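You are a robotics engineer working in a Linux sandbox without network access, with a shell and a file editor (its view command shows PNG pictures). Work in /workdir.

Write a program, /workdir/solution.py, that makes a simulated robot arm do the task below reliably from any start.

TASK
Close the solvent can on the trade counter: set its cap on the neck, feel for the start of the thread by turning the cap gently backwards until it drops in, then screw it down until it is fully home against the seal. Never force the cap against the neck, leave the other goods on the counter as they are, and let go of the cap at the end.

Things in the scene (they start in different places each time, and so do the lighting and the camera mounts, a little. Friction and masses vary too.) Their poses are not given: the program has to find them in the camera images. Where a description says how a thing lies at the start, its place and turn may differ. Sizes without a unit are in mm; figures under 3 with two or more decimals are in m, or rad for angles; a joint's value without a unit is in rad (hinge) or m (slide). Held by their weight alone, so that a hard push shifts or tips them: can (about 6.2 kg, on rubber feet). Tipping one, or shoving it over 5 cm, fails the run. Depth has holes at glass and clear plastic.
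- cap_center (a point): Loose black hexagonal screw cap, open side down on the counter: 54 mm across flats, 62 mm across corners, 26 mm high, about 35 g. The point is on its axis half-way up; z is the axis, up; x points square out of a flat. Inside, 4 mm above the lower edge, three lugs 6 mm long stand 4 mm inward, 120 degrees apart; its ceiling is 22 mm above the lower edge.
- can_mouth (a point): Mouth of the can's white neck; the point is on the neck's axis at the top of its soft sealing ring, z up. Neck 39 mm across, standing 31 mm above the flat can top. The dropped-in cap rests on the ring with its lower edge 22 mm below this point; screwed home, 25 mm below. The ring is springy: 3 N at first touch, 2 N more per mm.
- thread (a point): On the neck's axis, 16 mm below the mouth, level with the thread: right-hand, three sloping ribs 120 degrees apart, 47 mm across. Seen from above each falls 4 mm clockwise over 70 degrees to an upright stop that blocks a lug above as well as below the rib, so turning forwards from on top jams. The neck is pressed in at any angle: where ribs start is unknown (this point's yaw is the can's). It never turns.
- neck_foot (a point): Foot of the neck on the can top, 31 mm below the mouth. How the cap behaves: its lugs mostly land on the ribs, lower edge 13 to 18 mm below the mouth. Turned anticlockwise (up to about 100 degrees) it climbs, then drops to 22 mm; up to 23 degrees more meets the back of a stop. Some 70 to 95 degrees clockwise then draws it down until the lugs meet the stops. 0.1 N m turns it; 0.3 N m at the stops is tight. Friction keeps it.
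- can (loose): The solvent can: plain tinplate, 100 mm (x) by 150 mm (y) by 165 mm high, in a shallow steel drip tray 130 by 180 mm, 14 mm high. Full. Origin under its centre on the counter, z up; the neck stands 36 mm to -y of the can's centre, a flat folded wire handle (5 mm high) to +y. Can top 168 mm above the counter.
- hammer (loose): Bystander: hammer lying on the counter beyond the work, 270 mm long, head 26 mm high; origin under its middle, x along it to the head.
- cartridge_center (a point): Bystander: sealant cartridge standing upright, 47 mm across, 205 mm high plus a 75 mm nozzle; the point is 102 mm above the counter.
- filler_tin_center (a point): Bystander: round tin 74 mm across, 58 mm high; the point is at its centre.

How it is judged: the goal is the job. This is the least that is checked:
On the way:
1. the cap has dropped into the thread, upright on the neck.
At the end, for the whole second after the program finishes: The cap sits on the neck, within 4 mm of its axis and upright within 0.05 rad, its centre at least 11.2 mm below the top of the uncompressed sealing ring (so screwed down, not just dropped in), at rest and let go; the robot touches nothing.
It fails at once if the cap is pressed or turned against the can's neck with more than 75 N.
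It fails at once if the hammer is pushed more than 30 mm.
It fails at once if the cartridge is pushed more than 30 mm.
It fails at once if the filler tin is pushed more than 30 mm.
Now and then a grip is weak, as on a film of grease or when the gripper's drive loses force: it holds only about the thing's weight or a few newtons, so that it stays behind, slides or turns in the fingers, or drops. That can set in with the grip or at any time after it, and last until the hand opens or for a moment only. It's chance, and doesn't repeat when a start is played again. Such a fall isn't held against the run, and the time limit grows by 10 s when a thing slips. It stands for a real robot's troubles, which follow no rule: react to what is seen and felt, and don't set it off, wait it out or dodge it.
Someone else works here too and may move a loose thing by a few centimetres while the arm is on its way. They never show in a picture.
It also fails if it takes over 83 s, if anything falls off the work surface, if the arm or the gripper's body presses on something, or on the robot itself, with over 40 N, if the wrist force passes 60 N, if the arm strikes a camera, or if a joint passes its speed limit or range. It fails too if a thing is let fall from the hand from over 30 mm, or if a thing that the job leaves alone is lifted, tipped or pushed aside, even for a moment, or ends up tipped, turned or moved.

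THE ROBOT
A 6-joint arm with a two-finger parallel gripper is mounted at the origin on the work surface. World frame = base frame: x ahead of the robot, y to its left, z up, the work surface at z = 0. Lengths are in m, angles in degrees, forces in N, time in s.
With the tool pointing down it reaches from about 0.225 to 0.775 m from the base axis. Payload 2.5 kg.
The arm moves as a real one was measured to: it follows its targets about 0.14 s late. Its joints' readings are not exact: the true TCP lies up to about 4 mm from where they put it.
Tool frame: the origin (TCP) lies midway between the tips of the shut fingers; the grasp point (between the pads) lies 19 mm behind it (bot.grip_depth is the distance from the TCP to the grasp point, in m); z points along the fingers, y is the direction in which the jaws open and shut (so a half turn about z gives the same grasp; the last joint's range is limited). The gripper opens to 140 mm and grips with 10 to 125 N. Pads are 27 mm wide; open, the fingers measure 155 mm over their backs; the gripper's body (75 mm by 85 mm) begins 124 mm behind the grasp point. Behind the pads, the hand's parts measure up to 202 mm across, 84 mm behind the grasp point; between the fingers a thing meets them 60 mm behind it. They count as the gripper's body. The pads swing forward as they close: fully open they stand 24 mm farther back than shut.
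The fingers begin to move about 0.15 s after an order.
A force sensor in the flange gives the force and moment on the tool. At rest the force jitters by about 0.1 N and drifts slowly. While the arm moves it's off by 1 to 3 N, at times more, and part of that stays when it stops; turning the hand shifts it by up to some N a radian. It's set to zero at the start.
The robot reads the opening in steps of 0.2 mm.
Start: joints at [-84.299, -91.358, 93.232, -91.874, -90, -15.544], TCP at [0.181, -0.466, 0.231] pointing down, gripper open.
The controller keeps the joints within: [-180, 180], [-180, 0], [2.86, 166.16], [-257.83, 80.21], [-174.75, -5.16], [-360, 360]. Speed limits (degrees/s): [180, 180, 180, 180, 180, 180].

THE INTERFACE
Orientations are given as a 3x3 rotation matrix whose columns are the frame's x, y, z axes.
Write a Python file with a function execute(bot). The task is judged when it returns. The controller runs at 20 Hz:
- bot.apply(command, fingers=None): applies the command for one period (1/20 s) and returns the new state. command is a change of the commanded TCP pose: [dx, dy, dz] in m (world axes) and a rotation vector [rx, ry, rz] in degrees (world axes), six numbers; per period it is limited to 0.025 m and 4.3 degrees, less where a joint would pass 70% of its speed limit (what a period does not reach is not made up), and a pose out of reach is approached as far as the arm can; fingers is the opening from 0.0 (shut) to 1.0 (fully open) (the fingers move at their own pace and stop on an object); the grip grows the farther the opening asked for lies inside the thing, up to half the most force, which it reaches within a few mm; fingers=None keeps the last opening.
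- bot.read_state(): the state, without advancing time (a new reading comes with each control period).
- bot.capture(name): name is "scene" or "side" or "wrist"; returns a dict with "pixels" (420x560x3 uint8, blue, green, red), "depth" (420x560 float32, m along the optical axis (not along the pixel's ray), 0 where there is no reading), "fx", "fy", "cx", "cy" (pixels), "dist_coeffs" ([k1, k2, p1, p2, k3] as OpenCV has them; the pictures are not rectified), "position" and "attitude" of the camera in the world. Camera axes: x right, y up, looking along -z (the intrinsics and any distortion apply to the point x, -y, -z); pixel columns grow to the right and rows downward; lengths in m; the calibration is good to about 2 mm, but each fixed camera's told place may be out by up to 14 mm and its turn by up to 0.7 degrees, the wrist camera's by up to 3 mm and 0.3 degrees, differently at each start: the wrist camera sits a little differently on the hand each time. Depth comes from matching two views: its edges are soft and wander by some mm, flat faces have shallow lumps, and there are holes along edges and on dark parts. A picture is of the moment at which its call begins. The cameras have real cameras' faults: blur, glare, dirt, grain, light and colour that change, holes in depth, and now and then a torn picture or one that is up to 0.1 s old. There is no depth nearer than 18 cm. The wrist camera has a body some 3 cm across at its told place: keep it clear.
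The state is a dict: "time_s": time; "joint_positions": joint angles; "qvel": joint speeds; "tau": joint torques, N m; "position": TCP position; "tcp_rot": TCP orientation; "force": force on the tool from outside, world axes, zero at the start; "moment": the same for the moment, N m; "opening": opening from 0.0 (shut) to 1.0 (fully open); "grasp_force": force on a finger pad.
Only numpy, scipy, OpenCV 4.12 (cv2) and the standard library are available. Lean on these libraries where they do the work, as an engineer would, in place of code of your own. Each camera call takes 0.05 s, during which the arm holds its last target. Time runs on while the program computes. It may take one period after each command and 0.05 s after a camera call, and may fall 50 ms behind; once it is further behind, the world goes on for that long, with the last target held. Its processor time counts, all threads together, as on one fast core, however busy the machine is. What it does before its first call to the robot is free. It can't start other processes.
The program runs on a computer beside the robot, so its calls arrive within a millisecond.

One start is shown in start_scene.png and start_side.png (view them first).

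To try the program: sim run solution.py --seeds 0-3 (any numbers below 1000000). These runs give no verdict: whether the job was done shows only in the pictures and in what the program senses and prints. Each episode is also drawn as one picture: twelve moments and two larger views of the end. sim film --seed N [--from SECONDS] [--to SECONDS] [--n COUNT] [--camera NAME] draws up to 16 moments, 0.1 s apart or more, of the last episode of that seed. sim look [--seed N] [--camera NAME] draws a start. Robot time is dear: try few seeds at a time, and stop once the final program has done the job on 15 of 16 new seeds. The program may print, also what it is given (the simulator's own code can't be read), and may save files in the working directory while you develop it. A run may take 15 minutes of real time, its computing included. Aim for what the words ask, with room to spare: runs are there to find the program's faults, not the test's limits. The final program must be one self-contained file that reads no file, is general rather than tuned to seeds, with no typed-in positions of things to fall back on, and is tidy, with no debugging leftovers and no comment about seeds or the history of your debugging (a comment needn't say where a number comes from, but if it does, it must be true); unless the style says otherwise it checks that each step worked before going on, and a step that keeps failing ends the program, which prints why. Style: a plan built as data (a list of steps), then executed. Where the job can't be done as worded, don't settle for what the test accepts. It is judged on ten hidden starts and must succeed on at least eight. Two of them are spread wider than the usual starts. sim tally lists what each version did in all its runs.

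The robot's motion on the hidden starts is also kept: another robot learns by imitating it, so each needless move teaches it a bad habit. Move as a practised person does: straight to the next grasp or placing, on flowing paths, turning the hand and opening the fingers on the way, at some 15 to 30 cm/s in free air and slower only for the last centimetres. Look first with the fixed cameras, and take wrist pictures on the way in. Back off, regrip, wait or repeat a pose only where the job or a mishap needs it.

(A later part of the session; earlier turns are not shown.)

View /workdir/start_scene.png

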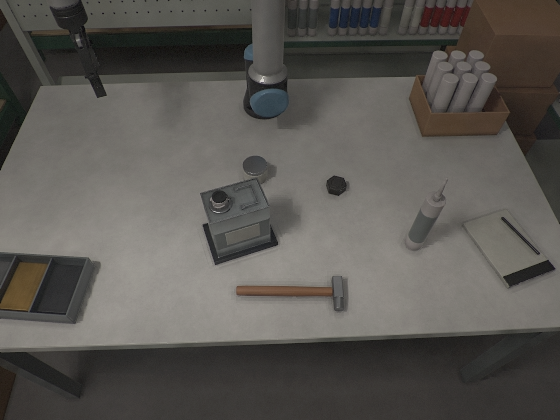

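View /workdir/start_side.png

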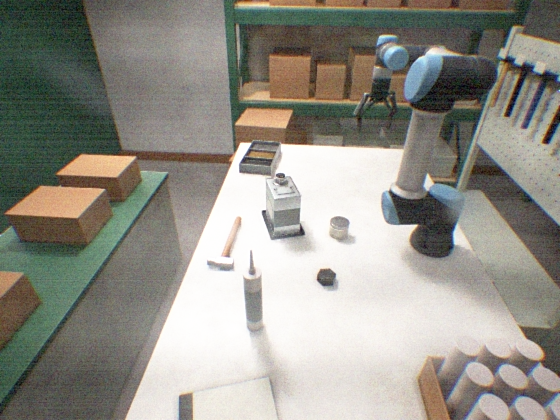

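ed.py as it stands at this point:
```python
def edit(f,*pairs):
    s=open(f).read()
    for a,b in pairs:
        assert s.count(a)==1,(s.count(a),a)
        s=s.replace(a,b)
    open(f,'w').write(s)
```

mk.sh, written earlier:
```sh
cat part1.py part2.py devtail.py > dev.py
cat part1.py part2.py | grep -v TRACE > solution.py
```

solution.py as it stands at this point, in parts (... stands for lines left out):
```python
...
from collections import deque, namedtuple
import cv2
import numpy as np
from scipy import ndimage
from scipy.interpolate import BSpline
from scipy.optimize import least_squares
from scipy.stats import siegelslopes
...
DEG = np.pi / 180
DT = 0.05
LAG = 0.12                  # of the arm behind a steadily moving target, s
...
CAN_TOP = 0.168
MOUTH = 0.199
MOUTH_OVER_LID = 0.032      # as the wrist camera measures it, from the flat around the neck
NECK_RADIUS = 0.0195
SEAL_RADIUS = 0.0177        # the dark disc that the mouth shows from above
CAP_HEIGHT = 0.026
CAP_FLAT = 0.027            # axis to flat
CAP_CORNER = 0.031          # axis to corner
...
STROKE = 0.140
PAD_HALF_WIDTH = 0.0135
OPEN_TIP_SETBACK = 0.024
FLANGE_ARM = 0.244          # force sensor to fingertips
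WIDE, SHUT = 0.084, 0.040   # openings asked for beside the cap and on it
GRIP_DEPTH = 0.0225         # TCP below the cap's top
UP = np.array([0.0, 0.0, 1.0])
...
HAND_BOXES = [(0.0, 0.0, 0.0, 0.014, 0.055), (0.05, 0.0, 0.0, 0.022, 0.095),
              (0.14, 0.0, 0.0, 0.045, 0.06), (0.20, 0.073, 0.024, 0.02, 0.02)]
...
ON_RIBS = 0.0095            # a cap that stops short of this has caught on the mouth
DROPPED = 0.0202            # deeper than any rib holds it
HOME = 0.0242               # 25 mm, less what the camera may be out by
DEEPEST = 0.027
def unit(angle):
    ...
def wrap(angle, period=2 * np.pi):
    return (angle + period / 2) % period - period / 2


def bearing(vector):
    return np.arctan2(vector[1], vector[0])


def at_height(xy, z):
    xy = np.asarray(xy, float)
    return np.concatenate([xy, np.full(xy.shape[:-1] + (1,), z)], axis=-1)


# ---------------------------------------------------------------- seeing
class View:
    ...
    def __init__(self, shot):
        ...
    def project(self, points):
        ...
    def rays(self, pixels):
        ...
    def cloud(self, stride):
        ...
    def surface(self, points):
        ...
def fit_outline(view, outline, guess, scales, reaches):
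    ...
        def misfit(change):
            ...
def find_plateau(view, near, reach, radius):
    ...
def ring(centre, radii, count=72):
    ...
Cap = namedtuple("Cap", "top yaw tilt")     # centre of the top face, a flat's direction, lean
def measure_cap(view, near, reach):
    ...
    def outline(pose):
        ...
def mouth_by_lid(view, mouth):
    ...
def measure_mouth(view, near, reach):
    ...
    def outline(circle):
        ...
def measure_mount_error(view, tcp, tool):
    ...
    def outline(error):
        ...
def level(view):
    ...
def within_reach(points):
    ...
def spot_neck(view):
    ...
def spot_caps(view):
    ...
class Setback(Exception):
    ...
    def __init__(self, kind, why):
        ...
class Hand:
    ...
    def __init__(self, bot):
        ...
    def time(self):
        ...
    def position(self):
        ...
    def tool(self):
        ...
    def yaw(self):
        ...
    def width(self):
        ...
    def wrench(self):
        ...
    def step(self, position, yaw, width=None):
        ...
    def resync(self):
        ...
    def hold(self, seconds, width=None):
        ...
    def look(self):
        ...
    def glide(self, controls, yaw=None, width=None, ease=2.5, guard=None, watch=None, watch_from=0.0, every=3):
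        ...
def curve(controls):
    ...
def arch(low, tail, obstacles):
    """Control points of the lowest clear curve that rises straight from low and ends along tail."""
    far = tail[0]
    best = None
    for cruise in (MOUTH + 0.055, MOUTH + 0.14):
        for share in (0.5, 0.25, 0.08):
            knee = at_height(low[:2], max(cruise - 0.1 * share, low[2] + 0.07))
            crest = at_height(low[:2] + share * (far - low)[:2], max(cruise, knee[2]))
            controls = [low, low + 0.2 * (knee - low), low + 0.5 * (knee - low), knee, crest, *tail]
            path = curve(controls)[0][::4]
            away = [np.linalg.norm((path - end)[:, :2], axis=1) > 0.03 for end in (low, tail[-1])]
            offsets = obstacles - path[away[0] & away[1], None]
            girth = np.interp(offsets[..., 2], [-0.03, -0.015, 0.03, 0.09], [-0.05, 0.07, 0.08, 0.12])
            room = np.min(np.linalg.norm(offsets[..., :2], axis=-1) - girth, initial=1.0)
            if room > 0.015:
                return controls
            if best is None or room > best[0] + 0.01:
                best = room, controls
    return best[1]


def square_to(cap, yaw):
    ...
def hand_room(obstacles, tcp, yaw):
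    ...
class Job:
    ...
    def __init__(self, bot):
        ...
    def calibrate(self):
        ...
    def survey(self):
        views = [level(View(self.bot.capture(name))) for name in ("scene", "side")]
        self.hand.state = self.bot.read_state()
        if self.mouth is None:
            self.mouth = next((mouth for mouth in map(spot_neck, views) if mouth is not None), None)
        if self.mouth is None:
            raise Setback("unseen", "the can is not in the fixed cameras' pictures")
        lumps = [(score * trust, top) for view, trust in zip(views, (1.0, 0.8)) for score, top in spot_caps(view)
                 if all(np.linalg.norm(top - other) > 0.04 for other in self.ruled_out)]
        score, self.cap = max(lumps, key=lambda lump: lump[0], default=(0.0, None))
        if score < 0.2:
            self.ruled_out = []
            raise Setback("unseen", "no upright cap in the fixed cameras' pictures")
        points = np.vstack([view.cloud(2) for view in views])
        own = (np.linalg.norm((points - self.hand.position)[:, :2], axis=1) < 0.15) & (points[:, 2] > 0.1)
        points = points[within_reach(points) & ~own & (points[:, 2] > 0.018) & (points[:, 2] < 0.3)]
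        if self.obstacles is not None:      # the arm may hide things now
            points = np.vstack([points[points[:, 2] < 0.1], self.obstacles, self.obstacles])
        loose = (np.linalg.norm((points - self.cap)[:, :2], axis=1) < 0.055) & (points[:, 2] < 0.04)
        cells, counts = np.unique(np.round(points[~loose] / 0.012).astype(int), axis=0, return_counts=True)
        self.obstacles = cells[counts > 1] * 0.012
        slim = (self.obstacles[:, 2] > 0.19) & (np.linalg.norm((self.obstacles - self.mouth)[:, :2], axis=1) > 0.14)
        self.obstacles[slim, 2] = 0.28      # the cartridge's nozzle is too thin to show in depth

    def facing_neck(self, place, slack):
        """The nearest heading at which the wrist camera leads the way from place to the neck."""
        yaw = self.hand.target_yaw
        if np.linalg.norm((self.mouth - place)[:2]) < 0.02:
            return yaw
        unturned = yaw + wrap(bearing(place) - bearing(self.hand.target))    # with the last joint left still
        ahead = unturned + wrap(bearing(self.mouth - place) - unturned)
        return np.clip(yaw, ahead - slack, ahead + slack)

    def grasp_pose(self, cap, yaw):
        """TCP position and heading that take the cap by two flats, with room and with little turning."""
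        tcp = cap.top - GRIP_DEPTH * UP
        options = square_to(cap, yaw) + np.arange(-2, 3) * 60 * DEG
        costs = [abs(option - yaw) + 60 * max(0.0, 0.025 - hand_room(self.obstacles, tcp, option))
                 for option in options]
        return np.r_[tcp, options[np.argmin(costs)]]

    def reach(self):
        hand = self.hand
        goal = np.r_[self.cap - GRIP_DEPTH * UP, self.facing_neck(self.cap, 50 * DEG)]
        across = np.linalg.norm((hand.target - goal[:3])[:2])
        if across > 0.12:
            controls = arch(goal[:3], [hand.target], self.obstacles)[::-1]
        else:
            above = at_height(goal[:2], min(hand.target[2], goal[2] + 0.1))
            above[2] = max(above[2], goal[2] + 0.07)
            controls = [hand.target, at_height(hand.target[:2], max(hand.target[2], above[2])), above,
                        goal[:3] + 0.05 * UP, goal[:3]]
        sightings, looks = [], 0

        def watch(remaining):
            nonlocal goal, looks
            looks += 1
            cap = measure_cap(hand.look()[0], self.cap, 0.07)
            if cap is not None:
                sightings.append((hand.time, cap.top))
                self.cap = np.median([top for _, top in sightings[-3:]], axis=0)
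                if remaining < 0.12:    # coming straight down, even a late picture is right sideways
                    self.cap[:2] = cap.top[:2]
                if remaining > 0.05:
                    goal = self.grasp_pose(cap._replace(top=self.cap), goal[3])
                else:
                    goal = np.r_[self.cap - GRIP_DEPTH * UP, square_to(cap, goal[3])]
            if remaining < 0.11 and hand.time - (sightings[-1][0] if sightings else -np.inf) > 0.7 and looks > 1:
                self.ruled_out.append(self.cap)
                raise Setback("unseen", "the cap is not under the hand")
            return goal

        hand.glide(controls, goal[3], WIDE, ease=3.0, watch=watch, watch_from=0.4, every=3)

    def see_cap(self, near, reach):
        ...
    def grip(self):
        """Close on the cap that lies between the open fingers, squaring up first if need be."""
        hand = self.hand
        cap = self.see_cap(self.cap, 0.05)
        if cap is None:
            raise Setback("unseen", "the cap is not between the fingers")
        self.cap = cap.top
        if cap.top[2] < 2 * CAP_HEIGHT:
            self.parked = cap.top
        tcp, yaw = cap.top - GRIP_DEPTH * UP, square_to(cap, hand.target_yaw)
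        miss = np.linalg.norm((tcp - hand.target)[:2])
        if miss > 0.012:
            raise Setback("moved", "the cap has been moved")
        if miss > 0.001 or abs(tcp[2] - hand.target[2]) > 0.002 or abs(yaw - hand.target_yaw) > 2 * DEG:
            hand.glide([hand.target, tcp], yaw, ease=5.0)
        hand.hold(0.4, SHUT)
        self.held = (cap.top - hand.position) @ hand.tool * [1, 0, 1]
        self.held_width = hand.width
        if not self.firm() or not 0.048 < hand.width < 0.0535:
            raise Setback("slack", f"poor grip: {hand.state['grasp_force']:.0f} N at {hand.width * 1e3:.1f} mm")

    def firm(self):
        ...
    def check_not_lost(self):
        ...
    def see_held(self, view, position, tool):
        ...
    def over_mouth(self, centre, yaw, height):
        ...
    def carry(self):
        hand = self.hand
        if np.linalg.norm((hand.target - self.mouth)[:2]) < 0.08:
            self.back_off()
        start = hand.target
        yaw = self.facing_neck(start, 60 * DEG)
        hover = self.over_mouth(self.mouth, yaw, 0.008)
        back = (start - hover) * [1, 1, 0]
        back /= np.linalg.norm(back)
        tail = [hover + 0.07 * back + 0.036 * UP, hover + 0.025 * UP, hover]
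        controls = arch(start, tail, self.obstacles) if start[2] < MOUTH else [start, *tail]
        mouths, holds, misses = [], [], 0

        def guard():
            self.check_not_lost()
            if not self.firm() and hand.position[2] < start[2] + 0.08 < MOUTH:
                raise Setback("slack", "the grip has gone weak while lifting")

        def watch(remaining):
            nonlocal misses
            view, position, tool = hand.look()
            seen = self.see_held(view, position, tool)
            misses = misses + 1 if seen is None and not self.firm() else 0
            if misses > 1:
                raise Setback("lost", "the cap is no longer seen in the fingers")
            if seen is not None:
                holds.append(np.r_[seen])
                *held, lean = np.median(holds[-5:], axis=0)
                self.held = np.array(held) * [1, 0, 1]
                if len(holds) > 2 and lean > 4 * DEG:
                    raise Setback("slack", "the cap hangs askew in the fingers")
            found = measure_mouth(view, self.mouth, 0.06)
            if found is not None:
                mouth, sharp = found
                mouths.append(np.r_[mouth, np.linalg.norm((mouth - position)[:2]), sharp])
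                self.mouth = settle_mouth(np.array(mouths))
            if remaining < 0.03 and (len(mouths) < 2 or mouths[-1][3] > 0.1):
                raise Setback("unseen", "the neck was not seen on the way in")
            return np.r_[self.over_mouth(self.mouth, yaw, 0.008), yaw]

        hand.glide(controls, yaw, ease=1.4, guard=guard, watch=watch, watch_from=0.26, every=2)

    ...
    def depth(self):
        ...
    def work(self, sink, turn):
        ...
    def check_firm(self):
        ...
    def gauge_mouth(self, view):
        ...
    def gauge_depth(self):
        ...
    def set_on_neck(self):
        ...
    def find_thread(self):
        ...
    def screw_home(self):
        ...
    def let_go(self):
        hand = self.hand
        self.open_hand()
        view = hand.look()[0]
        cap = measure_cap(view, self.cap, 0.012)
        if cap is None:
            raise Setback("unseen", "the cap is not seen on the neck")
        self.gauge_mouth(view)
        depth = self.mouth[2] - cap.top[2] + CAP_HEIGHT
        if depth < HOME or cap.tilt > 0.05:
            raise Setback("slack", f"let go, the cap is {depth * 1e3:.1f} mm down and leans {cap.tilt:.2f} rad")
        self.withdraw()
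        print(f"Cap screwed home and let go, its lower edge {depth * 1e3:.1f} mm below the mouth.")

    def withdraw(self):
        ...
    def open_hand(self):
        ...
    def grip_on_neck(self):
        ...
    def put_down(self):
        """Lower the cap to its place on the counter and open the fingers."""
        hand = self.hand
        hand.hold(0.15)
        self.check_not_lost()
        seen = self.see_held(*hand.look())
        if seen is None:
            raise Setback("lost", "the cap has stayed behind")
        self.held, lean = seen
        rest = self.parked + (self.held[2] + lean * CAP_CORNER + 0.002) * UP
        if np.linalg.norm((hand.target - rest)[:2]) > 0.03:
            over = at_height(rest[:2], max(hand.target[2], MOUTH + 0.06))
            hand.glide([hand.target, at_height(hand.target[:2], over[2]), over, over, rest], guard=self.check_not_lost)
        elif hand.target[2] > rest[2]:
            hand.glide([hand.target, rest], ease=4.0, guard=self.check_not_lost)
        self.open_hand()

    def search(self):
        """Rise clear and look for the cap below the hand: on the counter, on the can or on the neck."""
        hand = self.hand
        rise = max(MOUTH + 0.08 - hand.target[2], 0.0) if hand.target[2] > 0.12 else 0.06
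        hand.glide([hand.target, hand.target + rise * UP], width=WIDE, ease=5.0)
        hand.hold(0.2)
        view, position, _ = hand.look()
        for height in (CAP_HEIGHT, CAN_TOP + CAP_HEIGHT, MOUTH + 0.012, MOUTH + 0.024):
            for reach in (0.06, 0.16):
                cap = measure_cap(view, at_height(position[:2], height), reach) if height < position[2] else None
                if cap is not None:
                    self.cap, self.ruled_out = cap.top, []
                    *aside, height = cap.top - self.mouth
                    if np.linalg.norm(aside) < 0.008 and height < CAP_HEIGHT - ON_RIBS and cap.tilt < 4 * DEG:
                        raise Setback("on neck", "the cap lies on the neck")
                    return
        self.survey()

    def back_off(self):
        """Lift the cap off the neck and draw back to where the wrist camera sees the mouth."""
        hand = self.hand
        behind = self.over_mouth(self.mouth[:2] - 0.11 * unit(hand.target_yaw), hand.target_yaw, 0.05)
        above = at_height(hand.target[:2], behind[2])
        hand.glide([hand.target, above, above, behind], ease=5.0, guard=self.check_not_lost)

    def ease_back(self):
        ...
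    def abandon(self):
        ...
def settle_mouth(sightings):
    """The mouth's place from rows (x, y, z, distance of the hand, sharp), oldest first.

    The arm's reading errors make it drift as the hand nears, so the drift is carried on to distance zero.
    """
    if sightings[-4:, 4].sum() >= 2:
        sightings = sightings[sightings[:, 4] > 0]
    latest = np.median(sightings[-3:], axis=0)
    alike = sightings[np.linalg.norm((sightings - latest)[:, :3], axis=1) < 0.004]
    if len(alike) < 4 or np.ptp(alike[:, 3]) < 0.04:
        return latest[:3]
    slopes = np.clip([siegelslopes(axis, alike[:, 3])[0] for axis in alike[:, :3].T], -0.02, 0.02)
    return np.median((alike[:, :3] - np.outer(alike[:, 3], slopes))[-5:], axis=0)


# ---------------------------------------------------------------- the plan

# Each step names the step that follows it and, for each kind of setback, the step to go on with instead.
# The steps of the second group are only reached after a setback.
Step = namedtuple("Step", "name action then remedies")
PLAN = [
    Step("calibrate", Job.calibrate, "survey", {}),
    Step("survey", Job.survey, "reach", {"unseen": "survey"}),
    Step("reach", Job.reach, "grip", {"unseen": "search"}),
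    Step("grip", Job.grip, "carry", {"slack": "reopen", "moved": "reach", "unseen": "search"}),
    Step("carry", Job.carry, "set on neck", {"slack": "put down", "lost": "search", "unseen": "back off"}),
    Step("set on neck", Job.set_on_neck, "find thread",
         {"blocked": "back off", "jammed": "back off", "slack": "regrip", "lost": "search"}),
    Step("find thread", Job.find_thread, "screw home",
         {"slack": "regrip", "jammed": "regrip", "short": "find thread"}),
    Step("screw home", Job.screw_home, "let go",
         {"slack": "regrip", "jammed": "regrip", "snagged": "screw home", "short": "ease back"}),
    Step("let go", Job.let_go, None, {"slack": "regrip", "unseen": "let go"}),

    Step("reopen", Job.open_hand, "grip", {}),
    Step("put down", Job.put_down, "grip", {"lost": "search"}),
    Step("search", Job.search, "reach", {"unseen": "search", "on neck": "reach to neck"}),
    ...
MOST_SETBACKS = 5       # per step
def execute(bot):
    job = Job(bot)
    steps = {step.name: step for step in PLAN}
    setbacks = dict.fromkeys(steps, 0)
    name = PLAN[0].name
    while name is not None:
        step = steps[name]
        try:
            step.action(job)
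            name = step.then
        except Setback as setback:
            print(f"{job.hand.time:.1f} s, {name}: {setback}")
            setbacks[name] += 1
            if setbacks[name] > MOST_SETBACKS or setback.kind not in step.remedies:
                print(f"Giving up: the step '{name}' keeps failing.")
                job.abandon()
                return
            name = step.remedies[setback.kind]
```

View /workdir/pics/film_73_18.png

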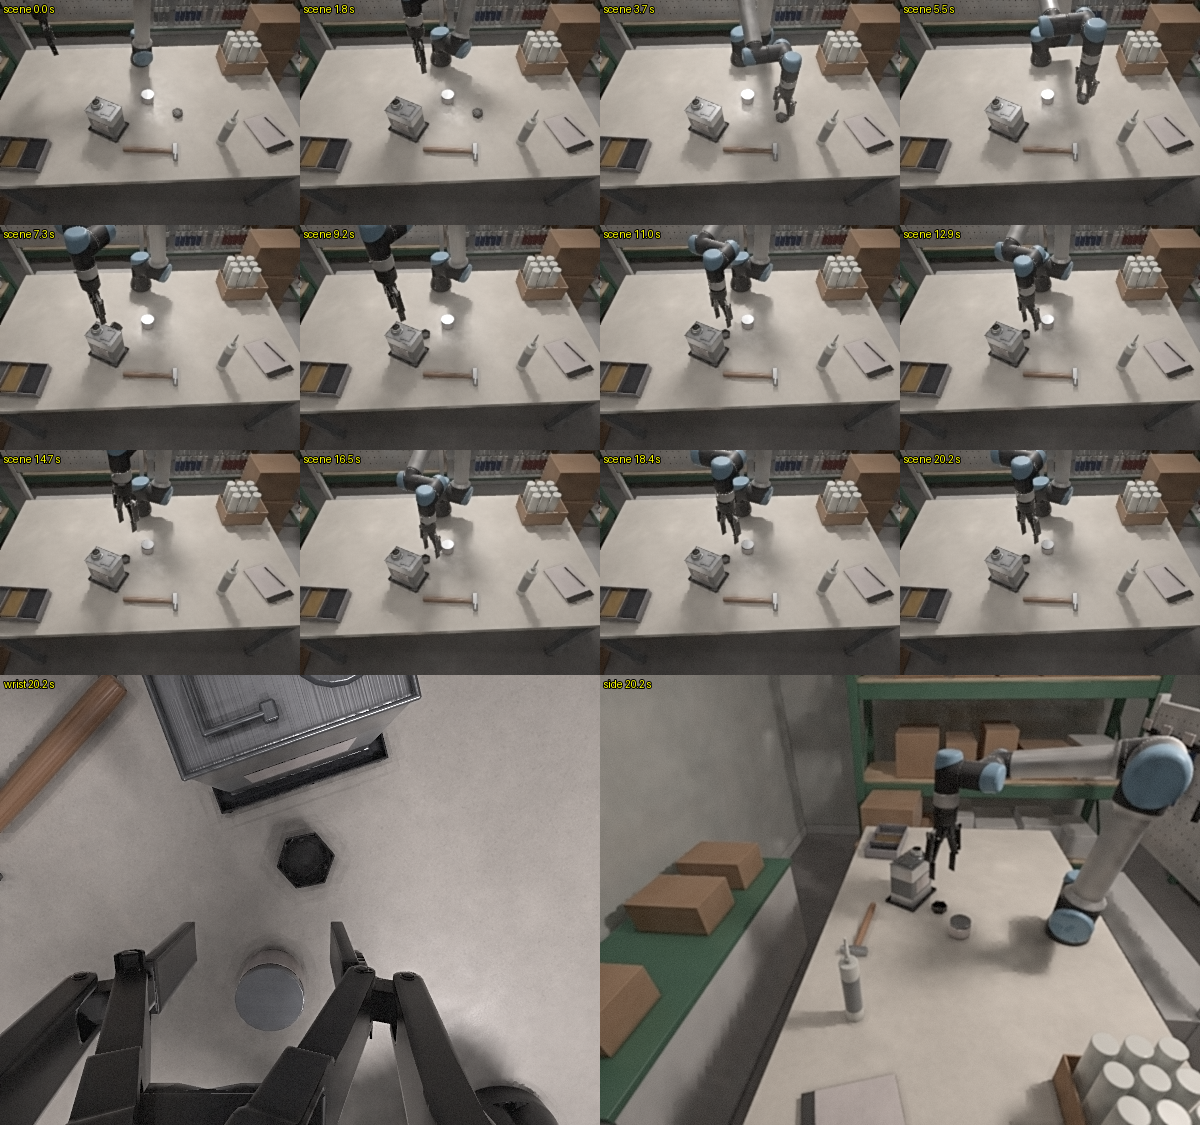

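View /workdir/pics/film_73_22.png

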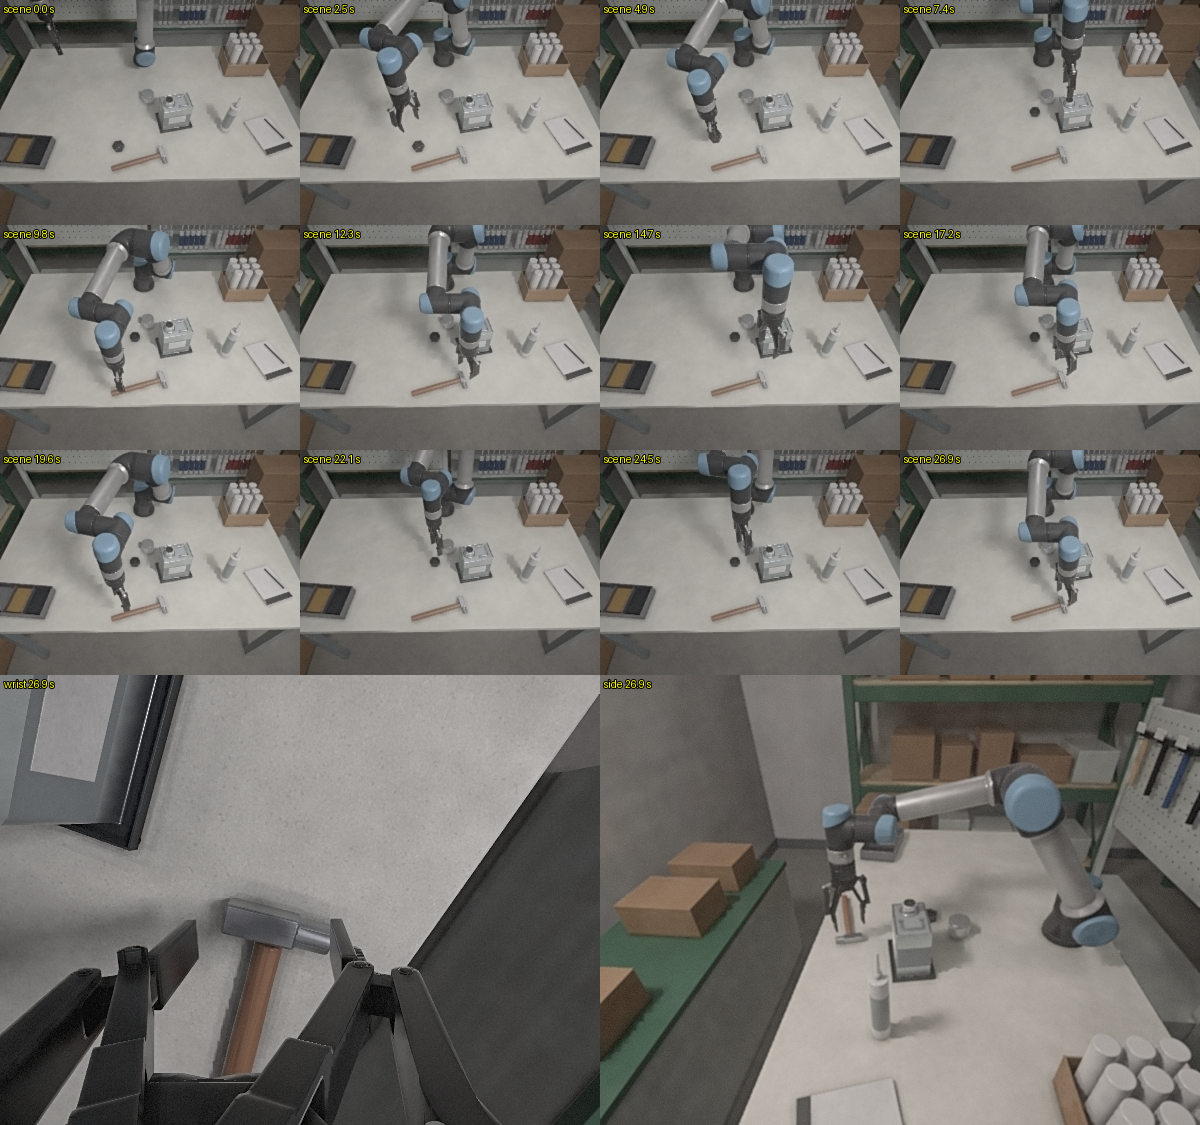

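```bash
cd /workdir; python3 - <<'E'
from ed import edit
s=open('part2.py').read()
a=s.index("        lumps = [(score"); b=s.index("    def facing_neck")
s=s[:a]+'''        lumps = [spot_caps(view) for view in views]
        ranked = [(score * trust, top) for found, trust in zip(lumps, (1.0, 0.8)) for score, top in found
                  if all(np.linalg.norm(top - other) > 0.04 for other in self.ruled_out)]
        score, cap = max(ranked, key=lambda lump: lump[0], default=(0.0, None))
        if score < (0.15 if self.parked is None else 0.4):
            raise Setback("unseen", "no upright cap is in sight")
        self.cap = cap
        if self.obstacles is None:
            self.obstacles = self.map_obstacles(views, lumps)

    def map_obstacles(self, views, lumps):
        """Points on everything that stands on the counter, apart from the cap and the robot."""
        clouds = []
        for view, found in zip(views, lumps):
            shifts = [self.cap - top for _, top in found if np.linalg.norm(self.cap - top) < 0.05]
            clouds.append(view.cloud(2) + min(shifts, key=np.linalg.norm, default=0.0))
        points = np.vstack(clouds)
        height = points[:, 2]
        robot = (apart(points, self.hand.position) < 0.15) & (height > 0.1) | (height > 0.3)
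        cap = (apart(points, self.cap) < 0.05) & (height < 0.04)
        points = points[within_reach(points) & (height > 0.018) & ~robot & ~cap]
        cells, counts = np.unique(np.round(points / 0.012).astype(int), axis=0, return_counts=True)
        points = cells[counts > 1] * 0.012
        cartridge = (points[:, 2] > 0.19) & (apart(points, self.mouth) > 0.14)
        points[cartridge, 2] = 0.28     # its nozzle is too thin to show in depth
        return points

'''+s[b:]
open('part2.py','w').write(s)
edit('part1.py',("def at_height(",'''def apart(a, b):
    """Distance as seen from above."""
    return np.linalg.norm(a[..., :2] - b[..., :2], axis=-1)


def at_height('''))
edit('part2.py',
("""        return np.r_[tcp, options[np.argmin(costs)]]
""","""        best = options[np.argmin(costs)]
        if tcp[2] < CAP_HEIGHT and hand_room(self.obstacles[self.obstacles[:, 2] > 0.1], tcp, best) < -0.015:
            raise Setback("cramped", "there is no room for the hand at the cap")
        return np.r_[tcp, best]
"""),
("""        rise = max(MOUTH + 0.08 - hand.target[2], 0.0) if hand.target[2] > 0.12 else 0.06
        hand.glide([hand.target, hand.target + rise * UP], width=WIDE, ease=5.0)
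""","""        clear = 0.075 if hand.target[2] < 0.075 else max(MOUTH + 0.08, hand.target[2])
        hand.glide([hand.target, at_height(hand.target[:2], clear)], width=WIDE, ease=5.0)
"""),
("""    def back_off(self):""",'''    def stand_back(self):
        """Go to where the wrist camera overlooks the way the cap was carried."""
        hand = self.hand
        if self.parked is not None:
            above = at_height(hand.target[:2], MOUTH + 0.12)
            vantage = at_height((self.parked + self.mouth)[:2] / 2 - 0.04 * unit(hand.target_yaw), above[2])
            hand.glide([hand.target, above, above, vantage], ease=5.0)

    def back_off(self):'''),
('''{"unseen": "search", "on neck": "reach to neck"}),''','''{"unseen": "stand back", "on neck": "reach to neck"}),
    Step("stand back", Job.stand_back, "search", {}),'''),
("np.linalg.norm((path - end)[:, :2], axis=1) > 0.03","apart(path, end) > 0.03"),
("np.linalg.norm((self.mouth - place)[:2]) < 0.02","apart(self.mouth, place) < 0.02"),
("""        across = np.linalg.norm((hand.target - goal[:3])[:2])
        if across > 0.12:""","""        if apart(hand.target, goal) > 0.12:"""),
("""            above = at_height(goal[:2], min(hand.target[2], goal[2] + 0.1))
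            above[2] = max(above[2], goal[2] + 0.07)
""","""            above = at_height(goal[:2], max(hand.target[2], goal[2] + 0.07))
"""),
("at_height(hand.target[:2], max(hand.target[2], above[2])), above,\n                        goal[:3] + 0.05 * UP, goal[:3]]","at_height(hand.target[:2], above[2]), above, above, goal[:3]]"),
("miss = np.linalg.norm((tcp - hand.target)[:2])","miss = apart(tcp, hand.target)"),
("np.linalg.norm((hand.target - self.mouth)[:2]) < 0.08","apart(hand.target, self.mouth) < 0.08"),
("np.linalg.norm((mouth - position)[:2])","apart(mouth, position)"),
("np.linalg.norm((hand.target - rest)[:2]) > 0.03","apart(hand.target, rest) > 0.03"),
("""                    *aside, height = cap.top - self.mouth
                    if np.linalg.norm(aside) < 0.008 and height < CAP_HEIGHT - ON_RIBS and cap.tilt < 4 * DEG:
""","""                    depth = self.mouth[2] - cap.top[2] + CAP_HEIGHT
                    if apart(cap.top, self.mouth) < 0.008 and depth > ON_RIBS and cap.tilt < 4 * DEG:
"""),
("""print(f"Giving up: the step '{name}' keeps failing.")""","""print(f"Giving up at the step '{name}': {setback}.")"""),
)
E
sh mk.sh; cat solution.py | sed -n '/^# -* moving/,$p'; awk 'length>120' solution.py
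```

```text
# ---------------------------------------------------------------- moving

class Setback(Exception):
    """A step did not work; the kind selects the remedy in PLAN."""

    def __init__(self, kind, why):
        super().__init__(why)
        self.kind = kind


class Hand:
    """The gripper, pointing down, commanded by TCP position and by the heading of tool x."""

    def __init__(self, bot):
        self.bot = bot
        self.state = bot.read_state()
        self.target = self.position
        self.target_yaw = bearing(self.tool[:, 0])
        self.orders = deque(maxlen=6)       # (time, x, y, z, yaw)
        self.mount_error = np.zeros(3)
        self.zero = np.zeros(6)

    @property
    def time(self):
        return self.state["time_s"]

    @property
    def position(self):
        return np.array(self.state["position"], float)

    @property
    def tool(self):
        return np.array(self.state["tcp_rot"], float)

    @property
    def yaw(self):
        return self.target_yaw + wrap(bearing(self.tool[:, 0]) - self.target_yaw)

    @property
    def width(self):
        return self.state["opening"] * STROKE

    @property
    def wrench(self):
        return np.r_[self.state["force"], self.state["moment"]] - self.zero

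    def step(self, position, yaw, width=None):
        move = position - self.target
        move *= min(1.0, 0.024 / max(np.linalg.norm(move), 1e-9))
        swing = wrap(bearing(self.target + move) - bearing(self.target))
        turn = np.clip(yaw - self.target_yaw, swing - 5.5 * DEG, swing + 5.5 * DEG)     # spares the last joint
        turn = np.clip(turn, -4.2 * DEG, 4.2 * DEG)
        fingers = None if width is None else width / STROKE
        self.state = self.bot.apply(np.r_[move, 0.0, 0.0, turn / DEG], fingers)
        self.target = self.target + move
        self.target_yaw += turn
        self.orders.append(np.r_[self.time, self.target, self.target_yaw])

    def resync(self):
        """In slow free motion, correct the target by whatever the controller has left out of the orders."""
        times, *poses = np.array(self.orders).T
        if len(times) < 6 or np.any(np.ptp(poses, axis=1) > [0.015, 0.015, 0.015, 3 * DEG]):
            return
        error = np.r_[self.position, self.yaw] - [np.interp(self.time - LAG, times, pose) for pose in poses]
        noise = np.array([0.0004, 0.0004, 0.0004, 0.3 * DEG]) + 0.1 * np.ptp(poses, axis=1)
        error = 0.6 * (error - np.clip(error, -noise, noise))
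        self.target = self.target + error[:3]
        self.target_yaw += error[3]
        for order in self.orders:
            order[1:] += error

    def hold(self, seconds, width=None):
        for _ in range(round(seconds / DT)):
            self.step(self.target, self.target_yaw, width)

    def look(self):
        """A wrist picture, with the TCP position and the tool axes at that moment."""
        self.state = self.bot.read_state()
        position, tool = self.position, self.tool
        view = View(self.bot.capture("wrist"))
        view.position -= tool @ self.mount_error
        self.state = self.bot.read_state()
        return view, position, tool

    def glide(self, controls, yaw=None, width=None, ease=2.5, guard=None, watch=None, watch_from=0.0, every=3):
        """Follow a smooth curve, turning on the way.

        ease is the speed allowed per metre still to go. guard() is called each period. Within watch_from
        of the end, watch(remaining) is called every few periods; it takes a picture and returns a better
        goal (x, y, z, yaw), which is blended in.
        """
        path, lengths = curve(controls)
        start_yaw = self.target_yaw
        yaw = start_yaw if yaw is None else yaw
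        remaining = lengths[-1] - lengths
        speeds = np.minimum.reduce([np.sqrt(0.02 ** 2 + 2 * 0.7 * lengths), 0.015 + ease * remaining,
                                    np.full_like(lengths, 0.28)])
        times = np.r_[0, np.cumsum(np.diff(lengths) / speeds[1:])]
        turn_time = max(0.6 * times[-1], 1.5 * abs(yaw - start_yaw) / (75 * DEG), DT)
        times *= max(1.0, turn_time / max(0.8 * times[-1], 1e-6))
        goal = np.r_[path[-1], yaw]
        wanted, smoothed, shift = np.zeros((3, 4))
        clock, last, count = 0.0, self.time - DT, 0
        while True:
            count += 1
            left = np.interp(clock, times, remaining)
            picture_due = watch is not None and left < watch_from and count % every == 0
            now = self.time + (DT / 2 if picture_due else 0.0)
            elapsed, last = min(now - last, 2 * DT), now
            blend = 1 - np.exp(-elapsed * np.array([9.0, 9.0, 9.0, 6.0]))
            smoothed += blend * (wanted - smoothed)
            shift += blend * (smoothed - shift)
            behind = np.linalg.norm((wanted - shift) * [1, 1, 1, CAP_CORNER])
            clock += elapsed * np.clip(2.0 - behind / (0.004 + 0.15 * max(left - 0.03, 0.0)), 0.15, 1.0)
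            share = min(clock / turn_time, 1.0)
            self.step(np.array([np.interp(clock, times, axis) for axis in path.T]) + shift[:3],
                      start_yaw + (yaw - start_yaw) * share ** 2 * (3 - 2 * share) + shift[3], width)
            self.resync()
            if guard:
                guard()
            if clock >= times[-1] and behind < 0.0005:
                return
            if picture_due:
                wanted = watch(left) - goal


def curve(controls):
    """Points along the B-spline of a control polygon, and the distance travelled to each."""
    degree = min(3, len(controls) - 1)
    knots = np.r_[np.zeros(degree), np.linspace(0, 1, len(controls) - degree + 1), np.ones(degree)]
    path = BSpline(knots, np.array(controls), degree)(np.linspace(0, 1, 200))
    return path, np.r_[0, np.cumsum(np.linalg.norm(np.diff(path, axis=0), axis=1) + 1e-9)]


def arch(low, tail, obstacles):
    """Control points of the lowest clear curve that rises straight from low and ends along tail."""
    far = tail[0]
    best = None
    for cruise in (MOUTH + 0.055, MOUTH + 0.14):
        for share in (0.5, 0.25, 0.08):
            knee = at_height(low[:2], max(cruise - 0.1 * share, low[2] + 0.07))
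            crest = at_height(low[:2] + share * (far - low)[:2], max(cruise, knee[2]))
            controls = [low, low + 0.2 * (knee - low), low + 0.5 * (knee - low), knee, crest, *tail]
            path = curve(controls)[0][::4]
            away = [apart(path, end) > 0.03 for end in (low, tail[-1])]
            offsets = obstacles - path[away[0] & away[1], None]
            girth = np.interp(offsets[..., 2], [-0.03, -0.015, 0.03, 0.09], [-0.05, 0.07, 0.08, 0.12])
            room = np.min(np.linalg.norm(offsets[..., :2], axis=-1) - girth, initial=1.0)
            if room > 0.015:
                return controls
            if best is None or room > best[0] + 0.01:
                best = room, controls
    return best[1]


def square_to(cap, yaw):
    """The heading nearest yaw at which the pads lie on two flats."""
    return yaw + wrap(cap.yaw + 90 * DEG - yaw, 60 * DEG)


def hand_room(obstacles, tcp, yaw):
    """Least sideways gap between the obstacles and the hand at this pose."""
    local = (obstacles[:, :2] - tcp[:2]) @ np.stack([unit(yaw), unit(yaw - 90 * DEG)], axis=1)
    room = 1.0
    for bottom, *box in HAND_BOXES:
        gaps = np.abs(local[obstacles[:, 2] > tcp[2] + bottom + 0.008] - box[:2]) - box[2:]
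        room = np.min(gaps.max(axis=1), initial=room)
    return room


# ---------------------------------------------------------------- the job

class Job:
    """What is known so far, and the steps that act on it."""

    def __init__(self, bot):
        self.bot = bot
        self.hand = Hand(bot)
        self.cap = None             # centre of the cap's top while it is out of the hand
        self.parked = None          # the same, where it was last picked up from the counter
        self.mouth = None
        self.obstacles = None
        self.ruled_out = []         # lumps that the wrist camera showed not to be the cap
        self.held = None            # centre of the cap's top in tool axes while it is in the hand
        self.held_width = None
        self.axis = None            # commanded place of the cap's axis on the neck
        self.screwed = 0.0          # clockwise turn since the cap dropped in

    # -- finding and picking up

    def calibrate(self):
        for _ in range(3):
            error, share = measure_mount_error(*self.hand.look())
            if share > 0.5 and np.abs(error).max() < 0.007:
                self.hand.mount_error += error
                return
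        print("Fingertips not seen clearly: using the wrist camera's told place.")

    def survey(self):
        views = [level(View(self.bot.capture(name))) for name in ("scene", "side")]
        self.hand.state = self.bot.read_state()
        if self.mouth is None:
            self.mouth = next((mouth for mouth in map(spot_neck, views) if mouth is not None), None)
        if self.mouth is None:
            raise Setback("unseen", "the can is not in the fixed cameras' pictures")
        lumps = [spot_caps(view) for view in views]
        ranked = [(score * trust, top) for found, trust in zip(lumps, (1.0, 0.8)) for score, top in found
                  if all(np.linalg.norm(top - other) > 0.04 for other in self.ruled_out)]
        score, cap = max(ranked, key=lambda lump: lump[0], default=(0.0, None))
        if score < (0.15 if self.parked is None else 0.4):
            raise Setback("unseen", "no upright cap is in sight")
        self.cap = cap
        if self.obstacles is None:
            self.obstacles = self.map_obstacles(views, lumps)

    def map_obstacles(self, views, lumps):
        """Points on everything that stands on the counter, apart from the cap and the robot."""
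        clouds = []
        for view, found in zip(views, lumps):
            shifts = [self.cap - top for _, top in found if np.linalg.norm(self.cap - top) < 0.05]
            clouds.append(view.cloud(2) + min(shifts, key=np.linalg.norm, default=0.0))
        points = np.vstack(clouds)
        height = points[:, 2]
        robot = (apart(points, self.hand.position) < 0.15) & (height > 0.1) | (height > 0.3)
        cap = (apart(points, self.cap) < 0.05) & (height < 0.04)
        points = points[within_reach(points) & (height > 0.018) & ~robot & ~cap]
        cells, counts = np.unique(np.round(points / 0.012).astype(int), axis=0, return_counts=True)
        points = cells[counts > 1] * 0.012
        cartridge = (points[:, 2] > 0.19) & (apart(points, self.mouth) > 0.14)
        points[cartridge, 2] = 0.28     # its nozzle is too thin to show in depth
        return points

    def facing_neck(self, place, slack):
        """The nearest heading at which the wrist camera leads the way from place to the neck."""
        yaw = self.hand.target_yaw
        if apart(self.mouth, place) < 0.02:
            return yaw
        unturned = yaw + wrap(bearing(place) - bearing(self.hand.target))    # with the last joint left still
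        ahead = unturned + wrap(bearing(self.mouth - place) - unturned)
        return np.clip(yaw, ahead - slack, ahead + slack)

    def grasp_pose(self, cap, yaw):
        """TCP position and heading that take the cap by two flats, with room and with little turning."""
        tcp = cap.top - GRIP_DEPTH * UP
        options = square_to(cap, yaw) + np.arange(-2, 3) * 60 * DEG
        costs = [abs(option - yaw) + 60 * max(0.0, 0.025 - hand_room(self.obstacles, tcp, option))
                 for option in options]
        best = options[np.argmin(costs)]
        if tcp[2] < CAP_HEIGHT and hand_room(self.obstacles[self.obstacles[:, 2] > 0.1], tcp, best) < -0.015:
            raise Setback("cramped", "there is no room for the hand at the cap")
        return np.r_[tcp, best]

    def reach(self):
        hand = self.hand
        goal = np.r_[self.cap - GRIP_DEPTH * UP, self.facing_neck(self.cap, 50 * DEG)]
        if apart(hand.target, goal) > 0.12:
            controls = arch(goal[:3], [hand.target], self.obstacles)[::-1]
        else:
            above = at_height(goal[:2], max(hand.target[2], goal[2] + 0.07))
            controls = [hand.target, at_height(hand.target[:2], above[2]), above, above, goal[:3]]
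        sightings, looks = [], 0

        def watch(remaining):
            nonlocal goal, looks
            looks += 1
            cap = measure_cap(hand.look()[0], self.cap, 0.07)
            if cap is not None:
                sightings.append((hand.time, cap.top))
                self.cap = np.median([top for _, top in sightings[-3:]], axis=0)
                if remaining < 0.12:    # coming straight down, even a late picture is right sideways
                    self.cap[:2] = cap.top[:2]
                if remaining > 0.05:
                    goal = self.grasp_pose(cap._replace(top=self.cap), goal[3])
                else:
                    goal = np.r_[self.cap - GRIP_DEPTH * UP, square_to(cap, goal[3])]
            if remaining < 0.11 and hand.time - (sightings[-1][0] if sightings else -np.inf) > 0.7 and looks > 1:
                self.ruled_out.append(self.cap)
                raise Setback("unseen", "the cap is not under the hand")
            return goal

        hand.glide(controls, goal[3], WIDE, ease=3.0, watch=watch, watch_from=0.4, every=3)

    def see_cap(self, near, reach):
        for _ in range(3):
            cap = measure_cap(self.hand.look()[0], near, reach)
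            if cap is not None:
                return cap
        return None

    def grip(self):
        """Close on the cap that lies between the open fingers, squaring up first if need be."""
        hand = self.hand
        cap = self.see_cap(self.cap, 0.05)
        if cap is None:
            raise Setback("unseen", "the cap is not between the fingers")
        self.cap = cap.top
        if cap.top[2] < 2 * CAP_HEIGHT:
            self.parked = cap.top
        tcp, yaw = cap.top - GRIP_DEPTH * UP, square_to(cap, hand.target_yaw)
        miss = apart(tcp, hand.target)
        if miss > 0.012:
            raise Setback("moved", "the cap has been moved")
        if miss > 0.001 or abs(tcp[2] - hand.target[2]) > 0.002 or abs(yaw - hand.target_yaw) > 2 * DEG:
            hand.glide([hand.target, tcp], yaw, ease=5.0)
        hand.hold(0.4, SHUT)
        self.held = (cap.top - hand.position) @ hand.tool * [1, 0, 1]
        self.held_width = hand.width
        if not self.firm() or not 0.048 < hand.width < 0.0535:
            raise Setback("slack", f"poor grip: {hand.state['grasp_force']:.0f} N at {hand.width * 1e3:.1f} mm")

    def firm(self):
        return self.hand.state["grasp_force"] > 25 and self.hand.width < self.held_width + 0.002

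    def check_not_lost(self):
        if self.hand.width < 0.046:
            raise Setback("lost", "the cap has left the fingers")

    def see_held(self, view, position, tool):
        """The cap's top in tool axes, and its lean; None if it is not seen in the fingers."""
< truncated lines 320-342 >
..., hover]
        controls = arch(start, tail, self.obstacles) if start[2] < MOUTH else [start, *tail]
        mouths, holds, misses = [], [], 0

        def guard():
            self.check_not_lost()
            if not self.firm() and hand.position[2] < start[2] + 0.08 < MOUTH:
                raise Setback("slack", "the grip has gone weak while lifting")

        def watch(remaining):
            nonlocal misses
            view, position, tool = hand.look()
            seen = self.see_held(view, position, tool)
            misses = misses + 1 if seen is None and not self.firm() else 0
            if misses > 1:
                raise Setback("lost", "the cap is no longer seen in the fingers")
            if seen is not None:
                holds.append(np.r_[seen])
                *held, lean = np.median(holds[-5:], axis=0)
                self.held = np.array(held) * [1, 0, 1]
                if len(holds) > 2 and lean > 4 * DEG:
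                    raise Setback("slack", "the cap hangs askew in the fingers")
            found = measure_mouth(view, self.mouth, 0.06)
            if found is not None:
                mouth, sharp = found
                mouths.append(np.r_[mouth, apart(mouth, position), sharp])
                self.mouth = settle_mouth(np.array(mouths))
            if remaining < 0.03 and (len(mouths) < 2 or mouths[-1][3] > 0.1):
                raise Setback("unseen", "the neck was not seen on the way in")
            return np.r_[self.over_mouth(self.mouth, yaw, 0.008), yaw]

        hand.glide(controls, yaw, ease=1.4, guard=guard, watch=watch, watch_from=0.26, every=2)

    # -- working on the neck

    @property
    def depth(self):
        """How far the held cap's lower edge is below the mouth."""
        return self.mouth[2] - (self.hand.position[2] - self.held[2] - CAP_HEIGHT)

    def work(self, sink, turn):
        """One period of sinking (m/s) and turning (rad/s) about the cap's axis, giving way sideways."""
        hand = self.hand
        moment = hand.wrench[3:]
        push = np.array([-moment[1], moment[0]]) / FLANGE_ARM
        size = max(np.linalg.norm(push), 1e-6)
        self.axis = self.axis + push / size * min(0.0005 * max(size - 0.8, 0.0), 0.003) * DT
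        yaw = hand.target_yaw + turn * DT
        position = self.over_mouth(self.axis, yaw, -DEEPEST)
        position[2] = max(position[2], hand.target[2] - sink * DT)
        hand.step(position, yaw)
        if np.linalg.norm(hand.wrench[:3]) > 30 or abs(hand.wrench[5]) > 1.0:
            raise Setback("jammed", "the cap is being forced")

    def check_firm(self):
        if not self.firm():
            raise Setback("slack", "the grip has gone weak on the neck")

    def gauge_mouth(self, view):
        mouth = mouth_by_lid(view, self.mouth)
        if mouth is not None:
            self.mouth = mouth

    def gauge_depth(self):
        """Bring the depth up to date from a picture of cap and lid; the cap must not have slid."""
        for _ in range(3):
            view, position, tool = self.hand.look()
            seen = self.see_held(view, position, tool)
            if seen is not None:
                break
        if seen is None or abs(seen[0][2] - self.held[2]) > 0.0015 or abs(seen[0][2] + GRIP_DEPTH) > 0.006:
            raise Setback("slack", "the cap has slid in the fingers")
        self.held[2] = seen[0][2]
        self.gauge_mouth(view)

    def set_on_neck(self):
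        hand = self.hand
        self.axis, self.screwed = self.mouth[:2], 0.0
        hover, readings = hand.target, []
        hand.zero = hand.zero + hand.wrench
        while self.depth < 0.0 and hand.wrench[2] < 5:
            self.check_not_lost()
            hand.step(at_height(hover[:2], hand.target[2] - 0.015 * DT), hand.target_yaw)
            hand.resync()
            readings.append(hand.wrench)
        if readings and hand.wrench[2] < 5:
            hand.zero = hand.zero + np.mean(readings[-5:], axis=0)
        view, position, tool = hand.look()
        if not self.firm() and self.see_held(view, position, tool) is None:
            raise Setback("lost", "the cap is no longer seen in the fingers")
        self.gauge_mouth(view)
        while self.depth < DROPPED and hand.wrench[2] < (3 if self.depth > ON_RIBS else 6):
            self.check_not_lost()
            if self.depth > ON_RIBS:
                self.check_firm()
            self.work(np.interp(hand.wrench[2], [1.5, 4.0], [0.009, 0.002]), 0.0)
        if self.depth < DROPPED:
            self.work((hand.target[2] - hand.position[2] + 0.0003) / DT, 0.0)
        if self.depth < ON_RIBS:
            raise Setback("blocked", f"the cap caught on the mouth, {self.depth * 1e3:.1f} mm down")

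    def find_thread(self):
        """Turn backwards under light pressure, pausing whenever the cap is free to sink."""
        hand = self.hand
        start_yaw, start_time = hand.target_yaw, hand.time
        turn, torques = 0.0, [hand.wrench[5]] * 10
        while self.depth < DROPPED:
            self.check_firm()
            if hand.target_yaw - start_yaw > 150 * DEG or hand.time - start_time > 14:
                raise Setback("jammed", "the cap does not drop into the thread")
            force = hand.wrench[2]
            torques.append(hand.wrench[5])
            if torques[-1] < np.median(torques[-20:]) - 0.2:
                for _ in range(8):      # against the back of a stop: ease off it
                    self.work(0.001, -20 * DEG)
                turn, torques = 0.0, [hand.wrench[5]] * 10
            turn += 0.5 * (np.interp(force, [1.8, 4.0, 12.0, 18.0], [0, 28, 28, 0]) * DEG - turn)
            sink = np.interp(force, [1.0, 2.5, 5.5, 20.0], [0.007, 0.0012, 0.0, -0.005])
            self.work(sink - 0.0036 * turn, turn)
        while hand.wrench[2] < 2.8 and self.depth < 0.023:
            self.check_firm()
            self.work(0.004, 0.0)
        self.gauge_depth()
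        if self.depth < DROPPED:
            raise Setback("short", "the cap has not dropped in yet")

    def screw_home(self):
        """Turn forwards, following the thread down, until the torque rises at the stops."""
        hand = self.hand
        turn, torques = 0.0, [hand.wrench[5]] * 10
        while torques[-1] < np.median(torques[-25:]) + 0.16:
            self.check_firm()
            if self.screwed > 130 * DEG:
                raise Setback("jammed", "the cap turns without meeting the stops")
            turn += 0.35 * (np.interp(self.screwed / DEG, [48, 64], [35, 10]) * DEG - turn)
            self.screwed += turn * DT
            follow = np.interp(self.screwed / DEG, [10, 25, 55, 65], [0.0, 0.003, 0.003, 0.0]) * turn
            self.work(np.clip(0.0004 * (4.0 - hand.wrench[2]), -0.004, 0.004) + follow, -turn)
            torques.append(hand.wrench[5])
        running = np.median(torques[-25:])
        self.work(0.0, max(hand.yaw - 1.5 * DEG - hand.target_yaw, 0.0) / DT)     # take back what is still under way
        hand.hold(0.2)
        for _ in range(20):
            self.check_firm()
            if hand.wrench[5] > running + 0.27:
                break
            self.work(0.0, -4 * DEG)
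        else:
            raise Setback("snagged", "the resistance gave way again")
        self.gauge_depth()
        if self.depth < HOME:
            raise Setback("short", f"the cap is tight at only {self.depth * 1e3:.1f} mm")

    def let_go(self):
        hand = self.hand
        self.open_hand()
        view = hand.look()[0]
        cap = measure_cap(view, self.cap, 0.012)
        if cap is None:
            raise Setback("unseen", "the cap is not seen on the neck")
        self.gauge_mouth(view)
        depth = self.mouth[2] - cap.top[2] + CAP_HEIGHT
        if depth < HOME or cap.tilt > 0.05:
            raise Setback("slack", f"let go, the cap is {depth * 1e3:.1f} mm down and leans {cap.tilt:.2f} rad")
        self.withdraw()
        print(f"Cap screwed home and let go, its lower edge {depth * 1e3:.1f} mm below the mouth.")

    def withdraw(self):
        hand = self.hand
        hand.glide([hand.target, hand.target + 0.07 * UP], ease=5.0)
        hand.hold(0.15)

    # -- remedies

    def open_hand(self):
        hand = self.hand
        self.cap = hand.position + hand.tool @ self.held
        hand.hold(0.35, WIDE)

    def grip_on_neck(self):
        hand = self.hand
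        hand.zero = hand.zero + hand.wrench
        self.grip()
        self.axis = (hand.target + hand.tool @ self.held)[:2]

    def put_down(self):
        """Lower the cap to its place on the counter and open the fingers."""
        hand = self.hand
        hand.hold(0.15)
        self.check_not_lost()
        seen = self.see_held(*hand.look())
        if seen is None:
            raise Setback("lost", "the cap has stayed behind")
        self.held, lean = seen
        rest = self.parked + (self.held[2] + lean * CAP_CORNER + 0.002) * UP
        if apart(hand.target, rest) > 0.03:
            over = at_height(rest[:2], max(hand.target[2], MOUTH + 0.06))
            hand.glide([hand.target, at_height(hand.target[:2], over[2]), over, over, rest], guard=self.check_not_lost)
        elif hand.target[2] > rest[2]:
            hand.glide([hand.target, rest], ease=4.0, guard=self.check_not_lost)
        self.open_hand()

    def search(self):
        """Rise clear and look for the cap below the hand: on the counter, on the can or on the neck."""
        hand = self.hand
        clear = 0.075 if hand.target[2] < 0.075 else max(MOUTH + 0.08, hand.target[2])
        hand.glide([hand.target, at_height(hand.target[:2], clear)], width=WIDE, ease=5.0)
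        hand.hold(0.2)
        view, position, _ = hand.look()
        for height in (CAP_HEIGHT, CAN_TOP + CAP_HEIGHT, MOUTH + 0.012, MOUTH + 0.024):
            for reach in (0.06, 0.16):
                cap = measure_cap(view, at_height(position[:2], height), reach) if height < position[2] else None
                if cap is not None:
                    self.cap, self.ruled_out = cap.top, []
                    depth = self.mouth[2] - cap.top[2] + CAP_HEIGHT
                    if apart(cap.top, self.mouth) < 0.008 and depth > ON_RIBS and cap.tilt < 4 * DEG:
                        raise Setback("on neck", "the cap lies on the neck")
                    return
        self.survey()

    def stand_back(self):
        """Go to where the wrist camera overlooks the way the cap was carried."""
        hand = self.hand
        if self.parked is not None:
            above = at_height(hand.target[:2], MOUTH + 0.12)
            vantage = at_height((self.parked + self.mouth)[:2] / 2 - 0.04 * unit(hand.target_yaw), above[2])
            hand.glide([hand.target, above, above, vantage], ease=5.0)

    def back_off(self):
        """Lift the cap off the neck and draw back to where the wrist camera sees the mouth."""
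        hand = self.hand
        behind = self.over_mouth(self.mouth[:2] - 0.11 * unit(hand.target_yaw), hand.target_yaw, 0.05)
        above = at_height(hand.target[:2], behind[2])
        hand.glide([hand.target, above, above, behind], ease=5.0, guard=self.check_not_lost)

    def ease_back(self):
        """Undo a little of the turn, so that the cap can settle before it is screwed on again."""
        for _ in range(20):
            self.check_firm()
            self.work(np.clip(0.0004 * (6.0 - self.hand.wrench[2]), -0.004, 0.004), 15 * DEG)
        self.screwed = max(self.screwed - 15 * DEG, 0.0)

    def abandon(self):
        """Let go of the cap if the neck holds it."""
        if self.held is not None and self.depth > ON_RIBS and np.linalg.norm(self.hand.target - self.mouth) < 0.04:
            self.open_hand()
            self.withdraw()


def settle_mouth(sightings):
    """The mouth's place from rows (x, y, z, distance of the hand, sharp), oldest first.

    The arm's reading errors make it drift as the hand nears, so the drift is carried on to distance zero.
    """
    if sightings[-4:, 4].sum() >= 2:
        sightings = sightings[sightings[:, 4] > 0]
    latest = np.median(sightings[-3:], axis=0)
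    alike = sightings[np.linalg.norm((sightings - latest)[:, :3], axis=1) < 0.004]
    if len(alike) < 4 or np.ptp(alike[:, 3]) < 0.04:
        return latest[:3]
    slopes = np.clip([siegelslopes(axis, alike[:, 3])[0] for axis in alike[:, :3].T], -0.02, 0.02)
    return np.median((alike[:, :3] - np.outer(alike[:, 3], slopes))[-5:], axis=0)


# ---------------------------------------------------------------- the plan

# Each step names the step that follows it and, for each kind of setback, the step to go on with instead.
# The steps of the second group are only reached after a setback.
Step = namedtuple("Step", "name action then remedies")
PLAN = [
    Step("calibrate", Job.calibrate, "survey", {}),
    Step("survey", Job.survey, "reach", {"unseen": "survey"}),
    Step("reach", Job.reach, "grip", {"unseen": "search"}),
    Step("grip", Job.grip, "carry", {"slack": "reopen", "moved": "reach", "unseen": "search"}),
    Step("carry", Job.carry, "set on neck", {"slack": "put down", "lost": "search", "unseen": "back off"}),
    Step("set on neck", Job.set_on_neck, "find thread",
         {"blocked": "back off", "jammed": "back off", "slack": "regrip", "lost": "search"}),
    Step("find thread", Job.find_thread, "screw home",
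         {"slack": "regrip", "jammed": "regrip", "short": "find thread"}),
    Step("screw home", Job.screw_home, "let go",
         {"slack": "regrip", "jammed": "regrip", "snagged": "screw home", "short": "ease back"}),
    Step("let go", Job.let_go, None, {"slack": "regrip", "unseen": "let go"}),

    Step("reopen", Job.open_hand, "grip", {}),
    Step("put down", Job.put_down, "grip", {"lost": "search"}),
    Step("search", Job.search, "reach", {"unseen": "stand back", "on neck": "reach to neck"}),
    Step("stand back", Job.stand_back, "search", {}),
    Step("back off", Job.back_off, "carry", {"lost": "search"}),
    Step("ease back", Job.ease_back, "find thread", {"slack": "regrip", "jammed": "regrip"}),
    Step("reach to neck", Job.reach, "grip on neck", {"unseen": "search"}),
    Step("regrip", Job.open_hand, "grip on neck", {}),
    Step("grip on neck", Job.grip_on_neck, "find thread", {"slack": "regrip", "unseen": "search", "moved": "search"}),
]
MOST_SETBACKS = 5       # per step


def execute(bot):
    job = Job(bot)
    steps = {step.name: step for step in PLAN}
    setbacks = dict.fromkeys(steps, 0)
    name = PLAN[0].name
    while name is not None:
        step = steps[name]
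        try:
            step.action(job)
            name = step.then
        except Setback as setback:
            print(f"{job.hand.time:.1f} s, {name}: {setback}")
            setbacks[name] += 1
            if setbacks[name] > MOST_SETBACKS or setback.kind not in step.remedies:
                print(f"Giving up at the step '{name}': {setback}.")
                job.abandon()
                return
            name = step.remedies[setback.kind]
```

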